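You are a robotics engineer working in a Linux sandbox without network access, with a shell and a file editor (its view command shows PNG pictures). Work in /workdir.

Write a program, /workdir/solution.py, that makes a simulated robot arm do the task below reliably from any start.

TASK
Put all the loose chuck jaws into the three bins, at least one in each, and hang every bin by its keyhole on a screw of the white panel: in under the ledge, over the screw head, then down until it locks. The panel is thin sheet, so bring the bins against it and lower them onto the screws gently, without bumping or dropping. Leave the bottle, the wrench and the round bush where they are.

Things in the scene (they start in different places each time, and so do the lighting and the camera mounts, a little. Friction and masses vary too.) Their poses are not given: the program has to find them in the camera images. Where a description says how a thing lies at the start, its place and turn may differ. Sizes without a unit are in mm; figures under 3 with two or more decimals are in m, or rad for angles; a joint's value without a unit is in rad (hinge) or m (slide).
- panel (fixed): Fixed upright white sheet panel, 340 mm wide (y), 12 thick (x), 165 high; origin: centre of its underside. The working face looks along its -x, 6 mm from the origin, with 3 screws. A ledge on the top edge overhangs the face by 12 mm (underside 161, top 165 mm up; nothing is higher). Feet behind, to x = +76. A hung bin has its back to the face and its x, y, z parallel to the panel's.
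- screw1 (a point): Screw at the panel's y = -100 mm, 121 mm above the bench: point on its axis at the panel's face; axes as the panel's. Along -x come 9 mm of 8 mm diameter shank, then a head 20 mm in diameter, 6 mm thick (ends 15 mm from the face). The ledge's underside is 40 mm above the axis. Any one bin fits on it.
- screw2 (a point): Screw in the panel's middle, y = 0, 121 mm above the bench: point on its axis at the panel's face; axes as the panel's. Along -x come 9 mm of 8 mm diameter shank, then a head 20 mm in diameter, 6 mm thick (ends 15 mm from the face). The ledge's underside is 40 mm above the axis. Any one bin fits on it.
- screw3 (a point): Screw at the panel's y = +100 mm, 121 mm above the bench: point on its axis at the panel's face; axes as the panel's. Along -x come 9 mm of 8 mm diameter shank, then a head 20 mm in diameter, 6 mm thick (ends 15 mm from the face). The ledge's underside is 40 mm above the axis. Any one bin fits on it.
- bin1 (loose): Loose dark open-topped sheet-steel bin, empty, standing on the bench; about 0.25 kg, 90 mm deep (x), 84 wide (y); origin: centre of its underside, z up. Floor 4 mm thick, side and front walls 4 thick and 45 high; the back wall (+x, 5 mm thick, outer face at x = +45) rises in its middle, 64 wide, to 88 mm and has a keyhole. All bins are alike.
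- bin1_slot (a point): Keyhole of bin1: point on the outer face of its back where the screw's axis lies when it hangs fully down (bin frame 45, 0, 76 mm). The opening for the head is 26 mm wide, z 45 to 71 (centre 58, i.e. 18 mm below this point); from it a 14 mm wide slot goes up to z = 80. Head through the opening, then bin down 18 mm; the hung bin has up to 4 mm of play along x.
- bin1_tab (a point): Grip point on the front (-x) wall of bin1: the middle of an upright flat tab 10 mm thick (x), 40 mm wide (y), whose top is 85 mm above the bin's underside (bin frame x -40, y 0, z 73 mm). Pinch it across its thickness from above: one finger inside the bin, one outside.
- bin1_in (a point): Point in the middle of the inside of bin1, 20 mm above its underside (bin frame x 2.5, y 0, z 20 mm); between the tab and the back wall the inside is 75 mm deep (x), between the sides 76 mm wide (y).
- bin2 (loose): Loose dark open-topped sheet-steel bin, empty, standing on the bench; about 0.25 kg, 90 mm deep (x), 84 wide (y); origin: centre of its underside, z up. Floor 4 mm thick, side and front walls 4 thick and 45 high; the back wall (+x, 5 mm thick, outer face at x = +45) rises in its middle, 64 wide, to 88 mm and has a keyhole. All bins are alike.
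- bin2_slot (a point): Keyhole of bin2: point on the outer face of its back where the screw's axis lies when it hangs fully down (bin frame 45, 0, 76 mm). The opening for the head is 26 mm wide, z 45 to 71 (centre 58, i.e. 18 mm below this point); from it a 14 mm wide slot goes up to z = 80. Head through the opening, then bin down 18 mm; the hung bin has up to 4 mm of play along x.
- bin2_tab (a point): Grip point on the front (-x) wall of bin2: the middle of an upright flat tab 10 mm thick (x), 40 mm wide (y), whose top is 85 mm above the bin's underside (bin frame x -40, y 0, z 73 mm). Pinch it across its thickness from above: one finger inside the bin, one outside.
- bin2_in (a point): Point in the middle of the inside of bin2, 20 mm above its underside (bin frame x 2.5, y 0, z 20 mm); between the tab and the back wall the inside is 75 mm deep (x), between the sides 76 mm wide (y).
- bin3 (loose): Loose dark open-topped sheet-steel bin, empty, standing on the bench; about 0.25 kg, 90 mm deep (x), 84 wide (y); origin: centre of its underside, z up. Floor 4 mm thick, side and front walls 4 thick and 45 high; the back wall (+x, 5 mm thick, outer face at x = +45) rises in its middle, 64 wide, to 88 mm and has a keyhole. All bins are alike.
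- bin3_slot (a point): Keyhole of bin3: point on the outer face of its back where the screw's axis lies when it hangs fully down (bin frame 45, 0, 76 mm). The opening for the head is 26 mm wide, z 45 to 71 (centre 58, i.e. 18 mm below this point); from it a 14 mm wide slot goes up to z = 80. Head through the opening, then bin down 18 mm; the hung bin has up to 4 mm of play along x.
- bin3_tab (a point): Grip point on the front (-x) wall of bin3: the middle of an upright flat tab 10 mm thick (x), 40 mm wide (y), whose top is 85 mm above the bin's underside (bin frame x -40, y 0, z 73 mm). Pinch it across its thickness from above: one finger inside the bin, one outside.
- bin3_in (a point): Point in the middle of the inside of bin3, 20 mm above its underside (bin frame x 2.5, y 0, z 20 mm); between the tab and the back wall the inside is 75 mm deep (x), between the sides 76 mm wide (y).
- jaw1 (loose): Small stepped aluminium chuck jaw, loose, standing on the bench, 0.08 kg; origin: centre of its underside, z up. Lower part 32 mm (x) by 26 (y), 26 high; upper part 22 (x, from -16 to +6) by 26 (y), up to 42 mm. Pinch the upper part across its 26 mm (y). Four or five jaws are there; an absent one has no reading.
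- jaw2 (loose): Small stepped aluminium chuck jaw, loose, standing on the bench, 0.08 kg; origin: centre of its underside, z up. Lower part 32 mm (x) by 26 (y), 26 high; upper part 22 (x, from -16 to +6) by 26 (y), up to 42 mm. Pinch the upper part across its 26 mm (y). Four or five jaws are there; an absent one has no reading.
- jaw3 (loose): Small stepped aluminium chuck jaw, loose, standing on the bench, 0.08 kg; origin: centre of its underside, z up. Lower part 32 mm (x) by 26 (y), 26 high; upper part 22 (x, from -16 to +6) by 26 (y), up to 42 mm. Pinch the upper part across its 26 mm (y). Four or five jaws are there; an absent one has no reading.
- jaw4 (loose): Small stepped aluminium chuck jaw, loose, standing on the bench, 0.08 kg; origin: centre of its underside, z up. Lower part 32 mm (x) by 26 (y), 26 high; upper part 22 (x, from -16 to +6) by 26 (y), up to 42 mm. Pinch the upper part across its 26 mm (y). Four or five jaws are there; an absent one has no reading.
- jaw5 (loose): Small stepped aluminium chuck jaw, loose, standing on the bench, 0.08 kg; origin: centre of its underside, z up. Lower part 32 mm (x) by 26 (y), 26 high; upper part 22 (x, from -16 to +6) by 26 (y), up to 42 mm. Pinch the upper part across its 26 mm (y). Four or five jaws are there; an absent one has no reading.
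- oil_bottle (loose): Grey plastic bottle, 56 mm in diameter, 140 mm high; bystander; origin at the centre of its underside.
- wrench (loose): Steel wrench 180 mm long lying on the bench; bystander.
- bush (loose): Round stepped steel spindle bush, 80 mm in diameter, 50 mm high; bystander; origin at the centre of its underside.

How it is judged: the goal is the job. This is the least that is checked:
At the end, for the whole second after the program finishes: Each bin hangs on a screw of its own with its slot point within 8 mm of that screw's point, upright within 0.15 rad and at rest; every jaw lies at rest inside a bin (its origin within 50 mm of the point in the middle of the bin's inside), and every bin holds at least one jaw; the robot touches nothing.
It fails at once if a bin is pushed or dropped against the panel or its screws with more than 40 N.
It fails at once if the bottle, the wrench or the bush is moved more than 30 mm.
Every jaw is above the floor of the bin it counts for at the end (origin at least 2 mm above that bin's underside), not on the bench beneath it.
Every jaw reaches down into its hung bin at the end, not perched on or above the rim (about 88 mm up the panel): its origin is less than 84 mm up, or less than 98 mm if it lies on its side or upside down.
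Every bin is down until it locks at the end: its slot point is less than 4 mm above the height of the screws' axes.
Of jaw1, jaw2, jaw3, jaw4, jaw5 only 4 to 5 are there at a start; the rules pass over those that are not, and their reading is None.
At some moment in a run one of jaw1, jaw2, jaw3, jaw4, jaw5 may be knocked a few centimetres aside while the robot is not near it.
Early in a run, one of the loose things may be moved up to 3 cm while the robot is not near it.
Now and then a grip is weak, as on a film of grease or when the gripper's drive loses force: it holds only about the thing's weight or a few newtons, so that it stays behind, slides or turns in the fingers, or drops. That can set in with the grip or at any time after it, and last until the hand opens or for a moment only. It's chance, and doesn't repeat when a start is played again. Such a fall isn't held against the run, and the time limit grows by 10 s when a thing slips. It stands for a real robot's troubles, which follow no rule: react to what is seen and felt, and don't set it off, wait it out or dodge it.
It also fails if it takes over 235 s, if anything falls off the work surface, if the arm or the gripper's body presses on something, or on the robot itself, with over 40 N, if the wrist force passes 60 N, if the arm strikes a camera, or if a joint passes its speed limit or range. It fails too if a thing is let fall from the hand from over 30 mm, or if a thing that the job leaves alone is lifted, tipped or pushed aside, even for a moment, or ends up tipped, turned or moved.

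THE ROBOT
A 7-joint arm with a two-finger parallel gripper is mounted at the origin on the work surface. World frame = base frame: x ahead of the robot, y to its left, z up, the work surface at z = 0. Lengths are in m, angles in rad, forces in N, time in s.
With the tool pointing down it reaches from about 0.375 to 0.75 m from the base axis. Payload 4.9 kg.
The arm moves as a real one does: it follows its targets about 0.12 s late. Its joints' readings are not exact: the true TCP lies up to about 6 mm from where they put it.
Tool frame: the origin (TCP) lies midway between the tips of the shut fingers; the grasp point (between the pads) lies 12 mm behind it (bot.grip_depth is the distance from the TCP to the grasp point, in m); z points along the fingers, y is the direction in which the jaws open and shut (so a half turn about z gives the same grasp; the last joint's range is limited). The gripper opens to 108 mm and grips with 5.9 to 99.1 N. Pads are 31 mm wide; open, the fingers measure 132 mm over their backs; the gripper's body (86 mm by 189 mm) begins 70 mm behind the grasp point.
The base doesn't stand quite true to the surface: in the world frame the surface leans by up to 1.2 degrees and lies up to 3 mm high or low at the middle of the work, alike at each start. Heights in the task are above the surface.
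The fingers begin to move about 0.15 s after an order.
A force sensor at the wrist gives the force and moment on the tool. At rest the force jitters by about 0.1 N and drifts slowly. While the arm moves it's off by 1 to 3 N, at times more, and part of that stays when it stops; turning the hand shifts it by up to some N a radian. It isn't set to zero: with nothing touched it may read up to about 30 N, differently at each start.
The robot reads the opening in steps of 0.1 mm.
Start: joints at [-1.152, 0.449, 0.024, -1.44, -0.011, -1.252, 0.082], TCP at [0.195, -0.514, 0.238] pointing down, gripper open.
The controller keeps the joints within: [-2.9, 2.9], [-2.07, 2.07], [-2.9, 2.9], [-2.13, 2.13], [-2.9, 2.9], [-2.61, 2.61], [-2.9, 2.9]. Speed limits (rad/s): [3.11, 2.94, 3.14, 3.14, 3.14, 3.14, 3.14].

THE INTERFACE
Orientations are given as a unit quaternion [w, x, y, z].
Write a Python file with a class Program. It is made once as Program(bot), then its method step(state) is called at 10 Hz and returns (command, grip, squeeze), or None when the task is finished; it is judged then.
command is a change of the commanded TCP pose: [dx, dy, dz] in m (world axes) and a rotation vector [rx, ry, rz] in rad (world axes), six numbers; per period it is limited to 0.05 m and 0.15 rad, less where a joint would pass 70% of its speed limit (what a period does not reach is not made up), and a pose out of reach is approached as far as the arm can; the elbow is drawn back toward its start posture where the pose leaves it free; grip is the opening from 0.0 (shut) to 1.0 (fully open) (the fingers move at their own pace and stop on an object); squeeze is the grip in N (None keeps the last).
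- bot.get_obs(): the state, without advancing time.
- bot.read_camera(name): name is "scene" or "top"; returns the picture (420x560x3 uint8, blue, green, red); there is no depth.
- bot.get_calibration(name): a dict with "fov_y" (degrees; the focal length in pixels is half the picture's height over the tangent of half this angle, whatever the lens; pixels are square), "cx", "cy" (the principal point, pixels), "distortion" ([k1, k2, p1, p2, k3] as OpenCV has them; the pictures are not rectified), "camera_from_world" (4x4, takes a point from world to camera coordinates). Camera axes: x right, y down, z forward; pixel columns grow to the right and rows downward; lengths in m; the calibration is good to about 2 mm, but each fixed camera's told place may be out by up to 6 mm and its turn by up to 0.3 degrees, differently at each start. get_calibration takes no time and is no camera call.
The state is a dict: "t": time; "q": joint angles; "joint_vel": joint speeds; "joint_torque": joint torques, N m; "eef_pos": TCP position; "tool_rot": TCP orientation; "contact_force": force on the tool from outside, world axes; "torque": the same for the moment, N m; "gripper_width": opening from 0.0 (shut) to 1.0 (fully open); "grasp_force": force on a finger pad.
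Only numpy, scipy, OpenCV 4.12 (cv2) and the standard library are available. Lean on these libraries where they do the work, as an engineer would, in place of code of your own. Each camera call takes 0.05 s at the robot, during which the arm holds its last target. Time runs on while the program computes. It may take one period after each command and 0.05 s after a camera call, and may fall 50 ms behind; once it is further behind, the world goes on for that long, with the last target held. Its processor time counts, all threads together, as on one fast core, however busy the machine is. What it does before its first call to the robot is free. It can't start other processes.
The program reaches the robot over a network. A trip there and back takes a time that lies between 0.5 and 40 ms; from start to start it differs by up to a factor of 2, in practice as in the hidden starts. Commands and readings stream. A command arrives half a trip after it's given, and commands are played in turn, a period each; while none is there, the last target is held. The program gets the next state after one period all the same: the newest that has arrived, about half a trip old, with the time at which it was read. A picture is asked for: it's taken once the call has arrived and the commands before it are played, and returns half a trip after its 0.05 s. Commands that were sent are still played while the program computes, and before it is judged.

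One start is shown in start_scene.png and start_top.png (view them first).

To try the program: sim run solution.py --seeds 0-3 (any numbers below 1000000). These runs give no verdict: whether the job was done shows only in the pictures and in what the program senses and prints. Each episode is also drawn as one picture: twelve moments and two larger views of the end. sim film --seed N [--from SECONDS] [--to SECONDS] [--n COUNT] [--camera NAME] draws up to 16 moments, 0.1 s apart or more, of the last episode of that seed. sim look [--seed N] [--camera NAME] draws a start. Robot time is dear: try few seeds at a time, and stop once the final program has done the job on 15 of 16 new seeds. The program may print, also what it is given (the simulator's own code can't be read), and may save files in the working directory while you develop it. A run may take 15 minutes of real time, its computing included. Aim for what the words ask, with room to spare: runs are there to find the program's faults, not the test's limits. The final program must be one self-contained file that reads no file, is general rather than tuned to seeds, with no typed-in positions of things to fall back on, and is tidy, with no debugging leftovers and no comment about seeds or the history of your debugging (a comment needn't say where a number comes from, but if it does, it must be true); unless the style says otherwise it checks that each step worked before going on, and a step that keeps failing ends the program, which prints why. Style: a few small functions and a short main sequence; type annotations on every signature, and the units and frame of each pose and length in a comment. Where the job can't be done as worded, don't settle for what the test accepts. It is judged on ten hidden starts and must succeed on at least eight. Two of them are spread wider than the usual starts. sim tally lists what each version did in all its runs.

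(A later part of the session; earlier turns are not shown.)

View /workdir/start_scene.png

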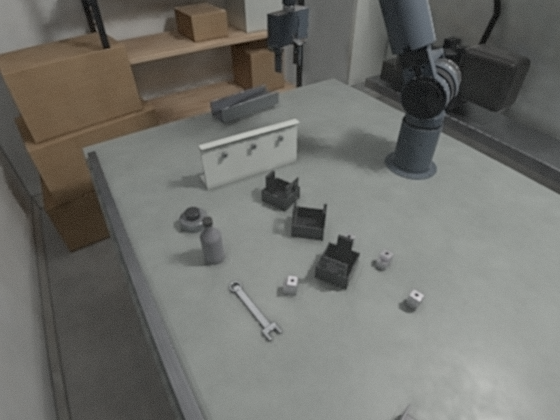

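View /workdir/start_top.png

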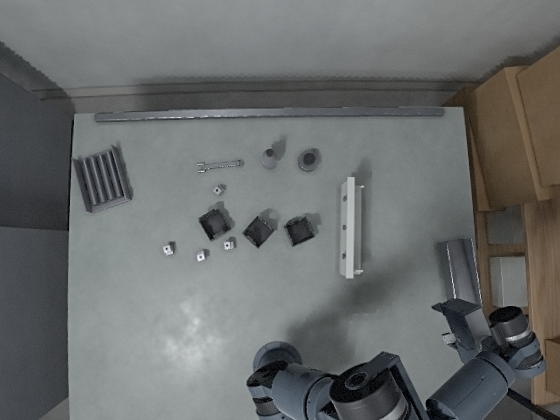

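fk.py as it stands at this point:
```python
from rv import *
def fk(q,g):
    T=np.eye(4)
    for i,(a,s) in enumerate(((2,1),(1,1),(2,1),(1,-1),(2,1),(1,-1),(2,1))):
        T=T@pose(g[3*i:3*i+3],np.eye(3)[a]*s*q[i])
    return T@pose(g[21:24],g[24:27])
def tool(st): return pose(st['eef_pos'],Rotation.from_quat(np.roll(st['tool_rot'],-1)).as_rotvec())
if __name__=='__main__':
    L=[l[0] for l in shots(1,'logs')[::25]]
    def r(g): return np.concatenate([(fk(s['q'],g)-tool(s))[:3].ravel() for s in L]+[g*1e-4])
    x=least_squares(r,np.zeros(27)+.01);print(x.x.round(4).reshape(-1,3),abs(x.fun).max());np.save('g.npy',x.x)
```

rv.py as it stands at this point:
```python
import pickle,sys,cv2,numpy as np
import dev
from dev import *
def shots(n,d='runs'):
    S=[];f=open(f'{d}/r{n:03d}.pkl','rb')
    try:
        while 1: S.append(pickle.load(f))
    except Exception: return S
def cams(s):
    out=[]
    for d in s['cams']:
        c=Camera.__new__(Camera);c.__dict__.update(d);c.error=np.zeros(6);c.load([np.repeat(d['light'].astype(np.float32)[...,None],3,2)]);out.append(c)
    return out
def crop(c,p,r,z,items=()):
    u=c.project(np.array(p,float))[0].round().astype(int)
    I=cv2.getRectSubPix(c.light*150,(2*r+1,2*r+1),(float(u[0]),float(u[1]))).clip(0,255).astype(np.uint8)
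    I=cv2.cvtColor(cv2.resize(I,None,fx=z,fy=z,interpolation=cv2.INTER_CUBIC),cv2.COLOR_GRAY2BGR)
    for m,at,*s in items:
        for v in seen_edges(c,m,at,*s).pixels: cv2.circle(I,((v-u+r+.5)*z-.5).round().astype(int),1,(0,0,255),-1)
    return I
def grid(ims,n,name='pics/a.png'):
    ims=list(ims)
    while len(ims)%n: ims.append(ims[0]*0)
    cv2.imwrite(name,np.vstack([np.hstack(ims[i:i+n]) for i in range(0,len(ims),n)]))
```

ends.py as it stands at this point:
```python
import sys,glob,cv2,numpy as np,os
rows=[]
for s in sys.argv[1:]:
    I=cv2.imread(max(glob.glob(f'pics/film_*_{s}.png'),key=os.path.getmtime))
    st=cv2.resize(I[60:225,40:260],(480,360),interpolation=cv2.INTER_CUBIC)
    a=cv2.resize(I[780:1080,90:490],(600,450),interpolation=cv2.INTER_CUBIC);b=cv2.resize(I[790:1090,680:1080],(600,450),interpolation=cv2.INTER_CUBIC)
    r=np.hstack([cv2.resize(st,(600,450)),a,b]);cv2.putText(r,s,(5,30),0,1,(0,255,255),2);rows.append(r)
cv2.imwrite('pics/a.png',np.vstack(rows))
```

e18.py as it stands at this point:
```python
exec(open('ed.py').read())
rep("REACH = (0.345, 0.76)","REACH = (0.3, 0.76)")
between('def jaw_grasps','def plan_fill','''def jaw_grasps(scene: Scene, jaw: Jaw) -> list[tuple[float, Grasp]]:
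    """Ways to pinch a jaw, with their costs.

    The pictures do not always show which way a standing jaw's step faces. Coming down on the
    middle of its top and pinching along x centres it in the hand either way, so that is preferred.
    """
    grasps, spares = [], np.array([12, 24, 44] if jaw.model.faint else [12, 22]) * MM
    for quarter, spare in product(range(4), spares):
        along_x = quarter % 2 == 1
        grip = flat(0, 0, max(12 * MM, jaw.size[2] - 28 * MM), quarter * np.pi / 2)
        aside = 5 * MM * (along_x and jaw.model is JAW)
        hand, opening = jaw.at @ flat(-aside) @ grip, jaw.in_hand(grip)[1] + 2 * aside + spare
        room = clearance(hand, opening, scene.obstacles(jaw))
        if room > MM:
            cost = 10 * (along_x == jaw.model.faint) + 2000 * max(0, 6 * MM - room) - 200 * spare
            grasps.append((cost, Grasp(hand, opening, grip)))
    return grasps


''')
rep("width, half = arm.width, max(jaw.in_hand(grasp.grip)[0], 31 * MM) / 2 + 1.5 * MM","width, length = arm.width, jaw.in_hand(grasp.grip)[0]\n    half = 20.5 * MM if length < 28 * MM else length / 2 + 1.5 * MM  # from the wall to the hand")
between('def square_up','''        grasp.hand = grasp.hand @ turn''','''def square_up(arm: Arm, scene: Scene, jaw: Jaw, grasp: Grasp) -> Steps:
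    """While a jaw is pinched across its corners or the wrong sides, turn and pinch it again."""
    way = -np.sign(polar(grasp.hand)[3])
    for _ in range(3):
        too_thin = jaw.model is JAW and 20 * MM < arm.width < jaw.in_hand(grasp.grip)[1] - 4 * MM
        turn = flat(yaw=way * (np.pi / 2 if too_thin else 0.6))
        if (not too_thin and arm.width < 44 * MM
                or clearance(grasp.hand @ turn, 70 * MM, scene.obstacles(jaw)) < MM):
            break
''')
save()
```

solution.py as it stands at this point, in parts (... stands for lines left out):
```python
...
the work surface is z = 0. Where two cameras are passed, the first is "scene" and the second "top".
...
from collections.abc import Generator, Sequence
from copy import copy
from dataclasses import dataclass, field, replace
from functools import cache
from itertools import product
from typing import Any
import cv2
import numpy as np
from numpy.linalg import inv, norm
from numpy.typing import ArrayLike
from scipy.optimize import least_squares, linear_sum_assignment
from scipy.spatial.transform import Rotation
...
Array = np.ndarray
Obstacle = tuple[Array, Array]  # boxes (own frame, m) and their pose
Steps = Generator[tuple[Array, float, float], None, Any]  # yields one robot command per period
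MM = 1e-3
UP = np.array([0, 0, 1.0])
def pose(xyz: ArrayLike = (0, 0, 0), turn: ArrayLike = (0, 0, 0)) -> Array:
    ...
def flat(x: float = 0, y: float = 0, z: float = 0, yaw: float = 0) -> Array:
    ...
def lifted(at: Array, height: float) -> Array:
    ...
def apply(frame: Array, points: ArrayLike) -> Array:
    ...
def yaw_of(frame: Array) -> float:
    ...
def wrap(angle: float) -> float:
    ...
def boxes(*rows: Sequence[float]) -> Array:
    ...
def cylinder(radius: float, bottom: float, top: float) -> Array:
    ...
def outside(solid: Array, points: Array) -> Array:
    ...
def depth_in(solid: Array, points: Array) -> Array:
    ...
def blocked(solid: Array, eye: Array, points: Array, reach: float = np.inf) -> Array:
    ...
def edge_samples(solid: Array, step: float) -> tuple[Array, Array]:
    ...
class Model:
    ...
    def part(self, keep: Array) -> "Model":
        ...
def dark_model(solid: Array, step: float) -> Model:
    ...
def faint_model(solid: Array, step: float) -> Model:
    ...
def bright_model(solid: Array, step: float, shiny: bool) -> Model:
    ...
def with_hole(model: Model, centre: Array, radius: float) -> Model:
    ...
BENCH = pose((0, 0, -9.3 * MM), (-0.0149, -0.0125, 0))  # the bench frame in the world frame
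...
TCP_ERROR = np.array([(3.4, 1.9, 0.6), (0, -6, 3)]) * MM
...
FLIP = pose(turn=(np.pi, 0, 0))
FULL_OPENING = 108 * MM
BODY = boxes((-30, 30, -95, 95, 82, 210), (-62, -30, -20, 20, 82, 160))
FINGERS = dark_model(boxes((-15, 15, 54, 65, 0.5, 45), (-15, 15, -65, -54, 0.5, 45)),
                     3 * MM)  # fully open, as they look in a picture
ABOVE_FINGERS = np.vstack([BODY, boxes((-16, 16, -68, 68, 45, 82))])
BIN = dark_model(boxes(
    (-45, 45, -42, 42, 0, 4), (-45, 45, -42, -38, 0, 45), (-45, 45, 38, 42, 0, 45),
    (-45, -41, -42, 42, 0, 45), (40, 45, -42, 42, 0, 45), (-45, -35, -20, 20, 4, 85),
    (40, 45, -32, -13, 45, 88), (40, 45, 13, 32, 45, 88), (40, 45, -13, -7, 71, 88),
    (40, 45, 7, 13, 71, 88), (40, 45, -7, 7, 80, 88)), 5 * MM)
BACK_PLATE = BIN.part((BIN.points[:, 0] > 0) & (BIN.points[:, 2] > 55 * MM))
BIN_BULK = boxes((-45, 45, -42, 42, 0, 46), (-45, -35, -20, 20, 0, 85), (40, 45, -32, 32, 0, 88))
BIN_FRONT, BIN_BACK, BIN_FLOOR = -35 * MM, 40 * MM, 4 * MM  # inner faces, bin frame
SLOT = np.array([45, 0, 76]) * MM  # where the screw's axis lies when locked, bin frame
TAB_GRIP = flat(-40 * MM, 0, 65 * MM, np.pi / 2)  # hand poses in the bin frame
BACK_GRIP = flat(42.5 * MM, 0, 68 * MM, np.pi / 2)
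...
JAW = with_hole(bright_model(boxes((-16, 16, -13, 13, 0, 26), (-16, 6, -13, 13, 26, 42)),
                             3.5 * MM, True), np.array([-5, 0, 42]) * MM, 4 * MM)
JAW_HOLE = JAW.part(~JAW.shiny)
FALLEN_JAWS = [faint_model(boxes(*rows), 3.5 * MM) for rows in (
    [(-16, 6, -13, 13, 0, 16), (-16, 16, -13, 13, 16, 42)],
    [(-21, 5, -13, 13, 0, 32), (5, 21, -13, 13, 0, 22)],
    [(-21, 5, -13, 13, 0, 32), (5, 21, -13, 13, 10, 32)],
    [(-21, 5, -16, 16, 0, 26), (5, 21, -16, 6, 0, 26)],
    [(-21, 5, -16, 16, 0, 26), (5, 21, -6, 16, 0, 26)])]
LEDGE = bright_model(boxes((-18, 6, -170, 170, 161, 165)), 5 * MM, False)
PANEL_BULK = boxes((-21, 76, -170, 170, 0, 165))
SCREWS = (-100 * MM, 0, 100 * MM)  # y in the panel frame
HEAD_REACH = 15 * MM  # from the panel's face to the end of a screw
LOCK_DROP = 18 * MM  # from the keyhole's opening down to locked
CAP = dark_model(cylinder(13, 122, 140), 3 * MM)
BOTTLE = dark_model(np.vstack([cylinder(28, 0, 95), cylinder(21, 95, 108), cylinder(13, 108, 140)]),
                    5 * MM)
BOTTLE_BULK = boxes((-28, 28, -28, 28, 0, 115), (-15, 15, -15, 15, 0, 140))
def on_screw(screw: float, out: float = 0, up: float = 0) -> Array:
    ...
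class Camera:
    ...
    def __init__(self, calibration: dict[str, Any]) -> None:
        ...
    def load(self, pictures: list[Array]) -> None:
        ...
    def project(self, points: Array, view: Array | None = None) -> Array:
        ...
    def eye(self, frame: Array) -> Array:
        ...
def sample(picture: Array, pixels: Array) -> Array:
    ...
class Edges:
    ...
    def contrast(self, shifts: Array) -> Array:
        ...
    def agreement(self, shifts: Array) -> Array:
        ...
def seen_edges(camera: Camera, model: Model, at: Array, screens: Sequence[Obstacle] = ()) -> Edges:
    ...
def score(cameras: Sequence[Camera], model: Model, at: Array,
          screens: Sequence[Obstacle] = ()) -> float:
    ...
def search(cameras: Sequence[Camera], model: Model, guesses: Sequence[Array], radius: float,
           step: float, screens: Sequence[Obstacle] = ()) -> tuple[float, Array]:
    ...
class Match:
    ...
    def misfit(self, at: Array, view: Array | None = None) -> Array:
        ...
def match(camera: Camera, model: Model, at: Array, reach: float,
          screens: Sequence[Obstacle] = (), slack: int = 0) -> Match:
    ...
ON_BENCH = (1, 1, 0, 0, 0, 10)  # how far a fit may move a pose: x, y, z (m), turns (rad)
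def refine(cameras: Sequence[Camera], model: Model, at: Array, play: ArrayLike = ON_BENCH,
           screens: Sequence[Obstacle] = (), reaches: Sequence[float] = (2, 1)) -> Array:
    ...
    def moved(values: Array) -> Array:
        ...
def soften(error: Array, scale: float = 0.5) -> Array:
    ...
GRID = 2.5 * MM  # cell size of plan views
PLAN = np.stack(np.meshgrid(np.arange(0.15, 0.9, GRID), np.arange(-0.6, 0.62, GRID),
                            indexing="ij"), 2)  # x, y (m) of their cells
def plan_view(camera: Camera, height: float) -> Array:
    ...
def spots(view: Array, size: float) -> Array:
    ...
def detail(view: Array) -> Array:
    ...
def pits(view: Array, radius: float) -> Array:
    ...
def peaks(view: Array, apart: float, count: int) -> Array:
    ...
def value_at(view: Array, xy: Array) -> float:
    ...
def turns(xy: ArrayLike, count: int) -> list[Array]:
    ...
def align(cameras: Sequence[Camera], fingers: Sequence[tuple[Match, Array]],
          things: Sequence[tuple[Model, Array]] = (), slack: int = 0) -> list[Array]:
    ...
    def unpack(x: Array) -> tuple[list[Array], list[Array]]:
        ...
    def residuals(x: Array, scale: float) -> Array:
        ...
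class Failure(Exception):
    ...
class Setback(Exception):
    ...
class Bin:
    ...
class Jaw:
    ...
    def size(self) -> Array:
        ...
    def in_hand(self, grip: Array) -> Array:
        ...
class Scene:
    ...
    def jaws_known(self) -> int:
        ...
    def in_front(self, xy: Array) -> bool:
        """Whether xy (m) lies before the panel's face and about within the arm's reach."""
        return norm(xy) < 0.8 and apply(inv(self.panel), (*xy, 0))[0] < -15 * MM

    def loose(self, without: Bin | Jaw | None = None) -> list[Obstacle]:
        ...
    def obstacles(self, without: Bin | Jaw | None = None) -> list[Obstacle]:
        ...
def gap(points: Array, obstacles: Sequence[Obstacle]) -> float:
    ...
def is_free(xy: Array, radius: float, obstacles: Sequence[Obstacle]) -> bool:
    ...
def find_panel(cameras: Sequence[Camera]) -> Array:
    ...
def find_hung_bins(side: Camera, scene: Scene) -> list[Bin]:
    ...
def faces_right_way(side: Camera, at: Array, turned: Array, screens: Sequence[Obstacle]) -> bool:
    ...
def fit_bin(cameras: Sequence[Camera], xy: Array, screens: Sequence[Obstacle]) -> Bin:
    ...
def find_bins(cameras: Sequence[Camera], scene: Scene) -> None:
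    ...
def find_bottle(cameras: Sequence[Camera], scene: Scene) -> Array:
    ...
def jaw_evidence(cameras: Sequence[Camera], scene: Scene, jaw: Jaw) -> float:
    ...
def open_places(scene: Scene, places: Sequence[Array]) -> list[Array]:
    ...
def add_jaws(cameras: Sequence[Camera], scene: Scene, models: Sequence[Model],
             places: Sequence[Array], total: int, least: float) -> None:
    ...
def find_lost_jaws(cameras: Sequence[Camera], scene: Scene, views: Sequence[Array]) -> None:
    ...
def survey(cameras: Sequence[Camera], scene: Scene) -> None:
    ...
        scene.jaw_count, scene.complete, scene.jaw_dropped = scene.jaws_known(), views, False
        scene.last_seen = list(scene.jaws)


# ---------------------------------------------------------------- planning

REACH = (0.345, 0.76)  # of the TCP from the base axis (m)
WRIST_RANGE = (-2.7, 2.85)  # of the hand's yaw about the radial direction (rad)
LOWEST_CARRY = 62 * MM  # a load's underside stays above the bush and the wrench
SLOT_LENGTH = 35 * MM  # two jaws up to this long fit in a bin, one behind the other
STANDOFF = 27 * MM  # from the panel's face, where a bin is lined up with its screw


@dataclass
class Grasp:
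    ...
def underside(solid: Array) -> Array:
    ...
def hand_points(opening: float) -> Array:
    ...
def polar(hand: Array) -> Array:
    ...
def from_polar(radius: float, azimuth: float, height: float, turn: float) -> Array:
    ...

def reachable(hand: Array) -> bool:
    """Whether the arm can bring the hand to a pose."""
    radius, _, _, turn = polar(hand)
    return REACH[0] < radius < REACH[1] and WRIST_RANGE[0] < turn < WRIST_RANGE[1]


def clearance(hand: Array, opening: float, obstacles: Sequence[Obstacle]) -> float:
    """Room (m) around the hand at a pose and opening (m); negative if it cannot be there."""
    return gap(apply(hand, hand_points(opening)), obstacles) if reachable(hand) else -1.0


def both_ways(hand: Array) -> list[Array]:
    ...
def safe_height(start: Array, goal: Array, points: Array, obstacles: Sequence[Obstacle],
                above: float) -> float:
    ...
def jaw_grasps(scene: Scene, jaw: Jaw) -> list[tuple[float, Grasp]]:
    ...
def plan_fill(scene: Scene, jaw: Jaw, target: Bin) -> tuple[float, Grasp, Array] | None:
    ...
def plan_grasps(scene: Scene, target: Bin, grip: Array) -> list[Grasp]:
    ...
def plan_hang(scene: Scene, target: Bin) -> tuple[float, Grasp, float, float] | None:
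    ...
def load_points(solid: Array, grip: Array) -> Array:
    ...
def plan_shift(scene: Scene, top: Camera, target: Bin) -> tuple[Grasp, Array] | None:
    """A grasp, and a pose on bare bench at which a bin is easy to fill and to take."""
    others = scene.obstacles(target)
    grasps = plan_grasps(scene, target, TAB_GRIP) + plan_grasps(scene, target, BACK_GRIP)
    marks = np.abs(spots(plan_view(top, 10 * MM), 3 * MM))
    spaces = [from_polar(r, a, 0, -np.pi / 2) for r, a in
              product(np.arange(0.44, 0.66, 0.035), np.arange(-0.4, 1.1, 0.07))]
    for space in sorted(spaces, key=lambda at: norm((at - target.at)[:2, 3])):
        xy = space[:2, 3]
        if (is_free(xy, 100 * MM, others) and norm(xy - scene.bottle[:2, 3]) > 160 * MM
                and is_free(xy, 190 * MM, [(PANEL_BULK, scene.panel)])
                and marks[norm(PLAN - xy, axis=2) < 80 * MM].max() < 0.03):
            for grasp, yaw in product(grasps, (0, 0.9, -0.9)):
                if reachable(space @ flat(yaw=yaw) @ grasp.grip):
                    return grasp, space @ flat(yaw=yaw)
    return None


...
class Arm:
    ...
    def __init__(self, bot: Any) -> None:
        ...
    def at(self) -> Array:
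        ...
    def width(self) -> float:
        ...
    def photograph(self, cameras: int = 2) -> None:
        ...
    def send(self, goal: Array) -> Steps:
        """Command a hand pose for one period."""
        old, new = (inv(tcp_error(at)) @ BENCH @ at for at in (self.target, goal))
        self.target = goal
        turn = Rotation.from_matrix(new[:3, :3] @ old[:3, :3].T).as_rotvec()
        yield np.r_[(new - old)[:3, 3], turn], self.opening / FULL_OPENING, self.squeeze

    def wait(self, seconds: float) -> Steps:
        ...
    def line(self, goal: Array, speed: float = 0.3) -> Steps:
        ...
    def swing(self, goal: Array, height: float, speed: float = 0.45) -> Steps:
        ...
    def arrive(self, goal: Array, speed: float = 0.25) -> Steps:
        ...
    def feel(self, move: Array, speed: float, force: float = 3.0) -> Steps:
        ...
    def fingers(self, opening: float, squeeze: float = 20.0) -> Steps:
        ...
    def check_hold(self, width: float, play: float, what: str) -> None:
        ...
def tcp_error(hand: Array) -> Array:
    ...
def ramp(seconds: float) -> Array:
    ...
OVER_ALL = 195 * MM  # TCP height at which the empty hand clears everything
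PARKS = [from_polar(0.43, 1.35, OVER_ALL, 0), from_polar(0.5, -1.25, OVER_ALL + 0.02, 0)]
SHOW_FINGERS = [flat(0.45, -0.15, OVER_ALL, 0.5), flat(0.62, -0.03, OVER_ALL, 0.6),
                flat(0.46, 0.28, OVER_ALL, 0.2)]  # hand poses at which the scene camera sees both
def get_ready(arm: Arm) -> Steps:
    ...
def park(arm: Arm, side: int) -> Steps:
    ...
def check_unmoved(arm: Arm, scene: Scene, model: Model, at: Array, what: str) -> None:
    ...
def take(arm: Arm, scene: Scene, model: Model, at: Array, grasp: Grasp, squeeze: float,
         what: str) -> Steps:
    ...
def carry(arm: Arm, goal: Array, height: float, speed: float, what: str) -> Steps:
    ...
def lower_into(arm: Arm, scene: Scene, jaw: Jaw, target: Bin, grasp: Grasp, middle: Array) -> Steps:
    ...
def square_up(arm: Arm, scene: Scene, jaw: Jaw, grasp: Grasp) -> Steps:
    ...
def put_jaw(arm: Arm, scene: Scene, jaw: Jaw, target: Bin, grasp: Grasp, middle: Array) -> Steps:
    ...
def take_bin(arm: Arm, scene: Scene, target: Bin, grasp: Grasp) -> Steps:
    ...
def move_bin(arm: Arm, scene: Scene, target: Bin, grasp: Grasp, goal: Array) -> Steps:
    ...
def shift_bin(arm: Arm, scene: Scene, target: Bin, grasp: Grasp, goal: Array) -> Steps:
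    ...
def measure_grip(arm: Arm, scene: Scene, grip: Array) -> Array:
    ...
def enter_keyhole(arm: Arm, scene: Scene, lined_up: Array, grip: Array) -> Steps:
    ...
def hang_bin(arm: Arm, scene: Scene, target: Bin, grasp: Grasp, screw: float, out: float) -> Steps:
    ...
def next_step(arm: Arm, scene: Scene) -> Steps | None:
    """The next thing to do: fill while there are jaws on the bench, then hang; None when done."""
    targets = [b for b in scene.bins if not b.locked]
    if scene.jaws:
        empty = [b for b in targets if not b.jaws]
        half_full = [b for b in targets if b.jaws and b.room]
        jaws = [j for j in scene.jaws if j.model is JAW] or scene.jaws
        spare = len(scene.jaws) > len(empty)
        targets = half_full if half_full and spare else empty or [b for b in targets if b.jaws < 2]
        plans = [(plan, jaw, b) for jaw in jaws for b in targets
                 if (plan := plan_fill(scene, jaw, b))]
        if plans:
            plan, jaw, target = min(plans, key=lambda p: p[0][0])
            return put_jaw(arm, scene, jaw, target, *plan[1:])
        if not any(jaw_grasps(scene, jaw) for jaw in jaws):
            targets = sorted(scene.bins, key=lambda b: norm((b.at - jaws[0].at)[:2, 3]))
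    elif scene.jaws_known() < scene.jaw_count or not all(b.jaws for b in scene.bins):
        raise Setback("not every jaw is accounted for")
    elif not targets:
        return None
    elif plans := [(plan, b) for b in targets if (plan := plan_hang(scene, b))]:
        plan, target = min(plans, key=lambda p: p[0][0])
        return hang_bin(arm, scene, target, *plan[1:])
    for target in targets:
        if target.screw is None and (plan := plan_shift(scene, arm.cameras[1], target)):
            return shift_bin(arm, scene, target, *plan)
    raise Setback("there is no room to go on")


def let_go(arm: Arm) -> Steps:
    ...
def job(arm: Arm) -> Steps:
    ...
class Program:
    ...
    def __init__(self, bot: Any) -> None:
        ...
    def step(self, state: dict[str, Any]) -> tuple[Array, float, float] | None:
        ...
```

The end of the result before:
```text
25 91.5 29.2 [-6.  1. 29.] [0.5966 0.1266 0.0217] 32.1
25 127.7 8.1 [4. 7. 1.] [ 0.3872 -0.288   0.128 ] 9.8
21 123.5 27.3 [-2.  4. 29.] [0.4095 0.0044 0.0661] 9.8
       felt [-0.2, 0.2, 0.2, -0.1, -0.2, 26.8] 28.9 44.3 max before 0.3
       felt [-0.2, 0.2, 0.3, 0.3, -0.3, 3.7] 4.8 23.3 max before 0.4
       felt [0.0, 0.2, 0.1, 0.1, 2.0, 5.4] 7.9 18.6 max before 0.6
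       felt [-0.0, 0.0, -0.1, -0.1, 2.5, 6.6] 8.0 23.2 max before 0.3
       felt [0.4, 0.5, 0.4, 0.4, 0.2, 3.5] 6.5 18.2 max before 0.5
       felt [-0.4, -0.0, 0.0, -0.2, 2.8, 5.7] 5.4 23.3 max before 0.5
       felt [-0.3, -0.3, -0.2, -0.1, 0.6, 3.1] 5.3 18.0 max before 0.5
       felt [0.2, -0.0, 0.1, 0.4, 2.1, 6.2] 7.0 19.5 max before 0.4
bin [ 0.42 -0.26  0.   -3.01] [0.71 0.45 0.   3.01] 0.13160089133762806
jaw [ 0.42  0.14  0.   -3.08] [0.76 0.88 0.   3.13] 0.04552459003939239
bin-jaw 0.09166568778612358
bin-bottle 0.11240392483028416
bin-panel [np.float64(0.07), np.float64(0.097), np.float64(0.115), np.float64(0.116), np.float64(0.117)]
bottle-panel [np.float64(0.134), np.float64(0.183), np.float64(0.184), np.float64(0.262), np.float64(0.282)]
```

```bash
cd /workdir; export OMP_NUM_THREADS=1 OPENBLAS_NUM_THREADS=1; cat > t33.py <<'E'
from fk import *
g=np.load('g.npy')
from scipy.optimize import minimize
lim=np.array([2.9,2.07,2.9,2.13,2.9,2.61,2.9])
for z in(.014,.1,.13,.195,.23,.28):
  for az in(0,.6):
    def con(q):
        T=inv(BENCH)@fk(q,g);return np.r_[T[2,3]-z,T[0,2],T[1,2],np.arctan2(T[1,3],T[0,3])-az]
    b=[(-l,l) for l in lim];b[2]=(.02,.03);b[3]=(-2,-.4)
    r=minimize(lambda q:-norm((inv(BENCH)@fk(q,g))[:2,3]),[az,1,.024,-.8,0,-1.3,0],bounds=b,constraints=dict(type='eq',fun=con));print(z,az,round(-r.fun,3),r.x.round(2),round(np.sqrt(.81**2-(z+.055)**2),3))
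E
python3 t33.py; cat > t34.py <<'E'
from rv import *
from multiprocessing import Pool
from types import SimpleNamespace as N
import collections
R=pickle.load(open('lay.pkl','rb'))
dev.put_jaw=lambda a,s,*x:('put',*x);dev.hang_bin=lambda a,s,*x:('hang',*x);dev.shift_bin=lambda a,s,*x:('shift',*x)
def make(k):
    r=np.random.default_rng(k);U=r.uniform
    while 1:
        P=from_polar(U(.48,.64),U(-.8,-.26),0,U(-1.8,-.8));bo=flat(U(.71,.81),U(-.03,.12))
        sc=Scene(P,bo)
        for _ in range(300):
            a=from_polar(U(.41,.72),U(-.3,.5),0,U(-3.2,3.2));p=a[:2,3]
            if len(sc.bins)<3 and is_free(p,.072,[(PANEL_BULK,P)]) and sc.in_front(p) and norm(p-bo[:2,3])>.11 and all(norm(p-b.at[:2,3])>.13 for b in sc.bins) and p[0]<.68: sc.bins.append(Bin(a))
        n=r.integers(4,6)
        for _ in range(300):
            a=from_polar(U(.41,.78),U(.13,.92),0,U(-3.2,3.2));p=a[:2,3]
            if len(sc.jaws)<n and p[0]<.69 and all(norm(p-b.at[:2,3])>.09 for b in sc.bins) and all(norm(p-b.at[:2,3])>.055 for b in sc.jaws): sc.jaws.append(Jaw(JAW,a))
        if len(sc.bins)==3 and len(sc.jaws)==n and is_free(bo[:2,3],.13,[(PANEL_BULK,P)]): sc.jaw_count=n;return sc
def run(k):
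    sc=make(k);log=''
    M=np.zeros(PLAN.shape[:2],np.float32);M[(PLAN[...,0]>.71)&(PLAN[...,1]>-.16)&(PLAN[...,1]<.33)]=1;M=M*(np.indices(M.shape).sum(0)%8<4)
    dev.plan_view=lambda c,h:M.astype(np.float32)
    for _ in range(15):
        try: s=next_step(N(cameras=[0,0]),sc)
        except Setback as e: return k,log,f'{e} jaws{len(sc.jaws)}'
        if s is None: return k,log,'ok'
        log+=s[0][0]+('y' if s[0]=='put' and s[1].in_hand(s[3].grip)[0]>.03 else '')
        if s[0]=='put': sc.jaws.remove(s[1]);s[2].room=not s[2].jaws;s[2].jaws+=1
        if s[0]=='shift': s[1].at=s[3]
        if s[0]=='hang': s[1].at=sc.panel@on_screw(s[3],MM);s[1].screw=s[3];s[1].locked=True
    return k,log,f'loop jaws{len(sc.jaws)}'
if __name__=='__main__':
    O=Pool(4).map(run,range(300))
    print(collections.Counter(o[2] for o in O),collections.Counter(o[1].count('s') for o in O if o[2]=='ok'),collections.Counter(o[1].count('y') for o in O))
    for o in O:
        if o[2]!='ok' or o[1].count('s')>2: sc=make(o[0]);print(o,polar(sc.panel).round(2),max(polar(j.at)[0] for j in sc.jaws).round(3))
E
cat > e19.py <<'E'
exec(open('ed.py').read())
rep("REACH = (0.3, 0.76)","REACH = (0.3, 0.79)")
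rep("norm(xy) < 0.8 and","norm(xy) < 0.82 and")
rep('''def clearance(''','''def drawn_in(hand: Array) -> Array:
    """A hand pose, drawn toward the base if it is too high and far out for the stretched arm."""
    radius, azimuth, height, turn = polar(hand)
    return from_polar(min(radius, np.sqrt(0.81 ** 2 - (height + 0.055) ** 2)), azimuth, height, turn)


def clearance(''')
save()
E
time python3 t34.py | head -50
```

```text
0.014 0 0.812 [ 0.05  1.3   0.03 -0.4  -0.04 -1.43 -0.  ] 0.807
0.014 0.6 0.809 [ 0.65  1.31  0.03 -0.4  -0.05 -1.43 -0.  ] 0.807
0.1 0 0.8 [ 0.05  1.19  0.03 -0.4  -0.04 -1.54 -0.  ] 0.795
0.1 0.6 0.797 [ 0.66  1.2   0.03 -0.4  -0.05 -1.54 -0.  ] 0.795
0.13 0 0.794 [ 0.05  1.15  0.03 -0.4  -0.04 -1.58 -0.  ] 0.789
0.13 0.6 0.791 [ 0.66  1.16  0.03 -0.4  -0.05 -1.58 -0.  ] 0.789
0.195 0 0.776 [ 0.06  1.07  0.03 -0.4  -0.04 -1.66 -0.  ] 0.77
0.195 0.6 0.773 [ 0.66  1.08  0.03 -0.4  -0.05 -1.66 -0.  ] 0.77
0.23 0 0.764 [ 0.06  1.02  0.03 -0.4  -0.04 -1.71 -0.  ] 0.758
0.23 0.6 0.761 [ 0.66  1.04  0.03 -0.4  -0.05 -1.71 -0.  ] 0.758
0.28 0 0.743 [ 0.06  0.96  0.03 -0.4  -0.04 -1.77 -0.  ] 0.737
0.28 0.6 0.74 [ 0.66  0.97  0.03 -0.4  -0.05 -1.77 -0.  ] 0.737
Counter({'ok': 237, 'loop jaws1': 60, 'loop jaws0': 2, 'loop jaws2': 1}) Counter({0: 149, 1: 73, 2: 15}) Counter({0: 271, 1: 28, 2: 1})
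(0, 'ppppsssssssssss', 'loop jaws1') [ 0.58 -0.65  0.   -1.76] 0.721
(6, 'ppppsssssssssss', 'loop jaws1') [ 0.57 -0.61  0.   -1.43] 0.776
(15, 'ppppsssssssssss', 'loop jaws1') [ 0.59 -0.36  0.   -1.46] 0.762
(18, 'pppssssssssssss', 'loop jaws1') [ 0.54 -0.41  0.   -1.52] 0.768
(19, 'pppssssssssssss', 'loop jaws2') [ 0.55 -0.3   0.   -1.53] 0.779
(20, 'ppspsssssssssss', 'loop jaws1') [ 0.52 -0.55  0.   -1.68] 0.776
(25, 'ppppsssssssssss', 'loop jaws1') [ 0.51 -0.8   0.   -1.58] 0.777
(29, 'pppssssssssssss', 'loop jaws1') [ 0.49 -0.53  0.   -1.28] 0.769
(30, 'ppppsssssssssss', 'loop jaws1') [ 0.52 -0.57  0.   -1.71] 0.779
(31, 'ppppysssssssssss', 'loop jaws1') [ 0.62 -0.76  0.   -1.13] 0.748
(45, 'pppssssssssssss', 'loop jaws1') [ 0.57 -0.51  0.   -1.04] 0.772
(49, 'pppssssssssssss', 'loop jaws1') [ 0.54 -0.48  0.   -1.41] 0.78
(55, 'pppssssssssssss', 'loop jaws1') [ 0.61 -0.33  0.   -1.58] 0.769
(56, 'ppppsssssssssss', 'loop jaws1') [ 0.6  -0.79  0.   -0.82] 0.773
(58, 'pppssssssssssss', 'loop jaws1') [ 0.53 -0.32  0.   -1.56] 0.769
(63, 'ppppsssssssssss', 'loop jaws1') [ 0.57 -0.26  0.   -1.6 ] 0.761
(76, 'ppppsssssssssss', 'loop jaws1') [ 0.58 -0.64  0.   -1.02] 0.772
(77, 'pppssssssssssss', 'loop jaws1') [ 0.61 -0.5   0.   -1.56] 0.765
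(81, 'ppppsssssssssss', 'loop jaws1') [ 0.55 -0.69  0.   -0.89] 0.77
(89, 'ppppsssssssssss', 'loop jaws1') [ 0.57 -0.38  0.   -1.07] 0.775
(90, 'ppppsssssssssss', 'loop jaws1') [ 0.54 -0.43  0.   -1.28] 0.777
(91, 'pppssssssssssss', 'loop jaws1') [ 0.53 -0.31  0.   -0.98] 0.771
(101, 'pppyssssssssssss', 'loop jaws1') [ 0.63 -0.61  0.   -1.02] 0.777
(103, 'pppssssssssssss', 'loop jaws1') [ 0.53 -0.68  0.   -1.62] 0.761
(111, 'ppppsssssssssss', 'loop jaws1') [ 0.5  -0.71  0.   -1.29] 0.762
(119, 'ppppysssssssssss', 'loop jaws1') [ 0.63 -0.4   0.   -0.98] 0.777
(120, 'ppppysssssssssss', 'loop jaws1') [ 0.62 -0.77  0.   -1.55] 0.764
(125, 'pppssssssssssss', 'loop jaws1') [ 0.62 -0.53  0.   -1.41] 0.767
(130, 'ppppsssssssssss', 'loop jaws1') [ 0.55 -0.76  0.   -1.49] 0.768
(132, 'pppssssssssssss', 'loop jaws1') [ 0.5  -0.37  0.   -1.05] 0.765
(136, 'pppssssssssssss', 'loop jaws1') [ 0.5  -0.76  0.   -1.68] 0.76
(137, 'ppppsssssssssss', 'loop jaws1') [ 0.62 -0.65  0.   -1.37] 0.774
(139, 'ppsppssssssssss', 'loop jaws1') [ 0.55 -0.49  0.   -1.66] 0.778
(147, 'ppppsssssssssss', 'loop jaws1') [ 0.64 -0.38  0.   -1.17] 0.78
(151, 'pppssssssssssss', 'loop jaws1') [ 0.56 -0.61  0.   -1.09] 0.775
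(152, 'pppssssssssssss', 'loop jaws1') [ 0.51 -0.66  0.   -1.75] 0.774
(156, 'pppssssssssssss', 'loop jaws1') [ 0.5 -0.8  0.  -1.7] 0.776
(158, 'pppyssssssssssss', 'loop jaws1') [ 0.64 -0.38  0.   -1.2 ] 0.773
(164, 'pppssssssssssss', 'loop jaws1') [ 0.49 -0.61  0.   -1.43] 0.764
(166, 'ppppsssssssssss', 'loop jaws1') [ 0.59 -0.71  0.   -1.09] 0.711
(172, 'ppppsssssssssss', 'loop jaws1') [ 0.51 -0.3   0.   -1.21] 0.773
(176, 'ppppysssssssssss', 'loop jaws1') [ 0.63 -0.72  0.   -0.87] 0.765
(179, 'ppppsssssssssss', 'loop jaws1') [ 0.63 -0.29  0.   -0.84] 0.774
(186, 'ppppsssssssssss', 'loop jaws1') [ 0.57 -0.46  0.   -0.93] 0.77
(189, 'pppssssssssssss', 'loop jaws1') [ 0.56 -0.72  0.   -1.34] 0.767
(195, 'pppssssssssssss', 'loop jaws1') [ 0.49 -0.75  0.   -1.02] 0.775
(200, 'pppssssssssssss', 'loop jaws1') [ 0.58 -0.44  0.   -1.77] 0.764
(204, 'pppssssssssssss', 'loop jaws1') [ 0.57 -0.36  0.   -1.18] 0.766
(210, 'pppphssssssssss', 'loop jaws0') [ 0.6  -0.43  0.   -1.39] 0.66

real	0m21.142s
user	1m17.969s
sys	0m1.329s
```

```bash
cd /workdir; export OMP_NUM_THREADS=1 OPENBLAS_NUM_THREADS=1; python3 e19.py; cat > e20.py <<'E'
exec(open('ed.py').read())
rep("@ BENCH @ at for at in (self.target, goal))","@ BENCH @ drawn_in(at) for at in (self.target, goal))")
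between("def drawn_in","def clearance(",'''def drawn_in(hand: Array) -> Array:
    """A hand pose, drawn toward the base if it is too high and far out for the stretched arm."""
    radius, azimuth, height, _ = polar(hand)
    excess = radius - np.sqrt(STRETCH ** 2 - (height + 55 * MM) ** 2)
    return pose(-max(excess, 0) * flat(yaw=azimuth)[:3, 0]) @ hand


''')
rep("WRIST_RANGE = (","STRETCH = 0.81  # from shoulder to wrist (m); they are level with the TCP at z = -55 mm\nWRIST_RANGE = (")
save()
E
python3 e20.py; python3 t34.py; cat > t35.py <<'E'
from t34 import *
for k in map(int,sys.argv[1:]):
    sc=make(k);dev.plan_view=lambda c,h:np.zeros(PLAN.shape[:2],np.float32)
    for _ in range(9):
        s=next_step(N(cameras=[0,0]),sc)
        if s is None: break
        if s[0]=='put': sc.jaws.remove(s[1]);s[2].room=not s[2].jaws;s[2].jaws+=1
        if s[0]=='shift':
            print(k,'shift',sc.bins.index(s[1]),[b.jaws for b in sc.bins],s[1].at[:2,3].round(3),s[3][:2,3].round(3),[(j.at[:2,3].round(3),len(jaw_grasps(sc,j))) for j in sc.jaws],[b.at[:2,3].round(3) for b in sc.bins],sc.bottle[:2,3].round(3));s[1].at=s[3]
        if s[0]=='hang': s[1].at=sc.panel@on_screw(s[3],MM);s[1].screw=s[3];s[1].locked=True
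E
python3 t35.py 0 166 210
```

```text
Counter({'ok': 295, 'loop jaws1': 3, 'loop jaws0': 2}) Counter({0: 188, 1: 88, 2: 19}) Counter({0: 274, 1: 25, 2: 1})
(0, 'ppppsssssssssss', 'loop jaws1') [ 0.58 -0.65  0.   -1.76] 0.721
(31, 'ppppysssssssssss', 'loop jaws1') [ 0.62 -0.76  0.   -1.13] 0.748
(166, 'ppppsssssssssss', 'loop jaws1') [ 0.59 -0.71  0.   -1.09] 0.711
(210, 'pppphssssssssss', 'loop jaws0') [ 0.6  -0.43  0.   -1.39] 0.66
(250, 'ppppsphssssssss', 'loop jaws0') [ 0.51 -0.45  0.   -1.72] 0.71
0 shift 0 [2, 2, 0] [0.521 0.251] [0.525 0.247] [(array([0.624, 0.096]), 0)] [array([0.521, 0.251]), array([0.381, 0.155]), array([ 0.628, -0.101])] [0.712 0.092]
0 shift 0 [2, 2, 0] [0.525 0.247] [0.525 0.247] [(array([0.624, 0.096]), 0)] [array([0.525, 0.247]), array([0.381, 0.155]), array([ 0.628, -0.101])] [0.712 0.092]
0 shift 0 [2, 2, 0] [0.525 0.247] [0.525 0.247] [(array([0.624, 0.096]), 0)] [array([0.525, 0.247]), array([0.381, 0.155]), array([ 0.628, -0.101])] [0.712 0.092]
0 shift 0 [2, 2, 0] [0.525 0.247] [0.525 0.247] [(array([0.624, 0.096]), 0)] [array([0.525, 0.247]), array([0.381, 0.155]), array([ 0.628, -0.101])] [0.712 0.092]
0 shift 0 [2, 2, 0] [0.525 0.247] [0.525 0.247] [(array([0.624, 0.096]), 0)] [array([0.525, 0.247]), array([0.381, 0.155]), array([ 0.628, -0.101])] [0.712 0.092]
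166 shift 0 [0, 2, 2] [0.618 0.03 ] [0.58  0.012] [(array([0.68 , 0.128]), 0)] [array([0.618, 0.03 ]), array([0.463, 0.224]), array([ 0.674, -0.198])] [0.733 0.111]
166 shift 0 [0, 2, 2] [0.58  0.012] [0.58  0.012] [(array([0.68 , 0.128]), 0)] [array([0.58 , 0.012]), array([0.463, 0.224]), array([ 0.674, -0.198])] [0.733 0.111]
166 shift 0 [0, 2, 2] [0.58  0.012] [0.58  0.012] [(array([0.68 , 0.128]), 0)] [array([0.58 , 0.012]), array([0.463, 0.224]), array([ 0.674, -0.198])] [0.733 0.111]
166 shift 0 [0, 2, 2] [0.58  0.012] [0.58  0.012] [(array([0.68 , 0.128]), 0)] [array([0.58 , 0.012]), array([0.463, 0.224]), array([ 0.674, -0.198])] [0.733 0.111]
166 shift 0 [0, 2, 2] [0.58  0.012] [0.58  0.012] [(array([0.68 , 0.128]), 0)] [array([0.58 , 0.012]), array([0.463, 0.224]), array([ 0.674, -0.198])] [0.733 0.111]
210 shift 1 [2, 1, 1] [0.635 0.297] [0.588 0.277] [] [array([ 0.457, -0.174]), array([0.635, 0.297]), array([ 0.607, -0.163])] [ 0.772 -0.028]
210 shift 1 [2, 1, 1] [0.588 0.277] [0.588 0.277] [] [array([ 0.457, -0.174]), array([0.588, 0.277]), array([ 0.607, -0.163])] [ 0.772 -0.028]
210 shift 1 [2, 1, 1] [0.588 0.277] [0.588 0.277] [] [array([ 0.457, -0.174]), array([0.588, 0.277]), array([ 0.607, -0.163])] [ 0.772 -0.028]
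210 shift 1 [2, 1, 1] [0.588 0.277] [0.588 0.277] [] [array([ 0.457, -0.174]), array([0.588, 0.277]), array([ 0.607, -0.163])] [ 0.772 -0.028]
```

```bash
cd /workdir; export OMP_NUM_THREADS=1 OPENBLAS_NUM_THREADS=1; cat > e21.py <<'E'
exec(open('ed.py').read())
rep('''    targets = [b for b in scene.bins if not b.locked]
''','''    targets = sorted((b for b in scene.bins if not b.locked),
                     key=lambda b: gap(b.at[None, :3, 3], [(PANEL_BULK, scene.panel)]))
''')
rep('''                if reachable(space @ flat(yaw=yaw) @ grasp.grip):
                    return grasp, space @ flat(yaw=yaw)
''','''                goal = space @ flat(yaw=yaw)
                if reachable(goal @ grasp.grip):
                    already = norm((goal @ TAB_GRIP - target.at @ TAB_GRIP)[:2, 3]) < 15 * MM
                    return None if already else (grasp, goal)
''')
rep('''easy to fill and to take."""''','''easy to fill and to take, if new."""''')
rep("A grasp, and a pose on bare bench at which a bin is easy to fill and to take, if new.","A grasp, and another pose on bare bench at which a bin is easy to fill and to take.")
save()
E
python3 e21.py; python3 t34.py; grep -v '#D$' dev.py > solution.py; awk 'length>100' solution.py; python3 -m pyflakes solution.py;  sim run solution.py --seeds 400-403 | grep -v drawn; python3 ends.py 400 401 402 403
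```

View /workdir/pics/a.png

```text
Counter({'ok': 296, 'there is no room to go on jaws1': 4}) Counter({0: 188, 1: 88, 2: 20}) Counter({0: 274, 1: 25, 2: 1})
(0, 'ppppss', 'there is no room to go on jaws1') [ 0.58 -0.65  0.   -1.76] 0.721
(31, 'ppppyssss', 'there is no room to go on jaws1') [ 0.62 -0.76  0.   -1.13] 0.748
(121, 'ppp', 'there is no room to go on jaws1') [ 0.58 -0.64  0.   -0.98] 0.728
(166, 'ppppsss', 'there is no room to go on jaws1') [ 0.59 -0.71  0.   -1.09] 0.711
seed 400: ran (168.83 s, 18.09 s of it while the program computed)
  peaks (forces smoothed over 0.04 s; joint_speed as a share of its limit): {'wrist_N': 19.15, 'joint_speed': 0.44}
  printed:
    Done: every bin hangs on its screw with its jaws.
seed 401: ran (152.75 s, 13.58 s of it while the program computed)
  peaks (forces smoothed over 0.04 s; joint_speed as a share of its limit): {'wrist_N': 7.37, 'joint_speed': 0.41}
  printed:
    76 s: the jaw is not held properly (opening 16.4 mm)
    Done: every bin hangs on its screw with its jaws.
seed 402: ran (176.4 s, 14.4 s of it while the program computed)
  peaks (forces smoothed over 0.04 s; joint_speed as a share of its limit): {'wrist_N': 26.05, 'joint_speed': 0.44}
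  printed:
    135 s: the bin is not held properly (opening 0.6 mm)
    Done: every bin hangs on its screw with its jaws.
seed 403: ran (146.68 s, 12.78 s of it while the program computed)
  peaks (forces smoothed over 0.04 s; joint_speed as a share of its limit): {'wrist_N': 7.39, 'joint_speed': 0.42}
  printed:
    Done: every bin hangs on its screw with its jaws.
4 run
```

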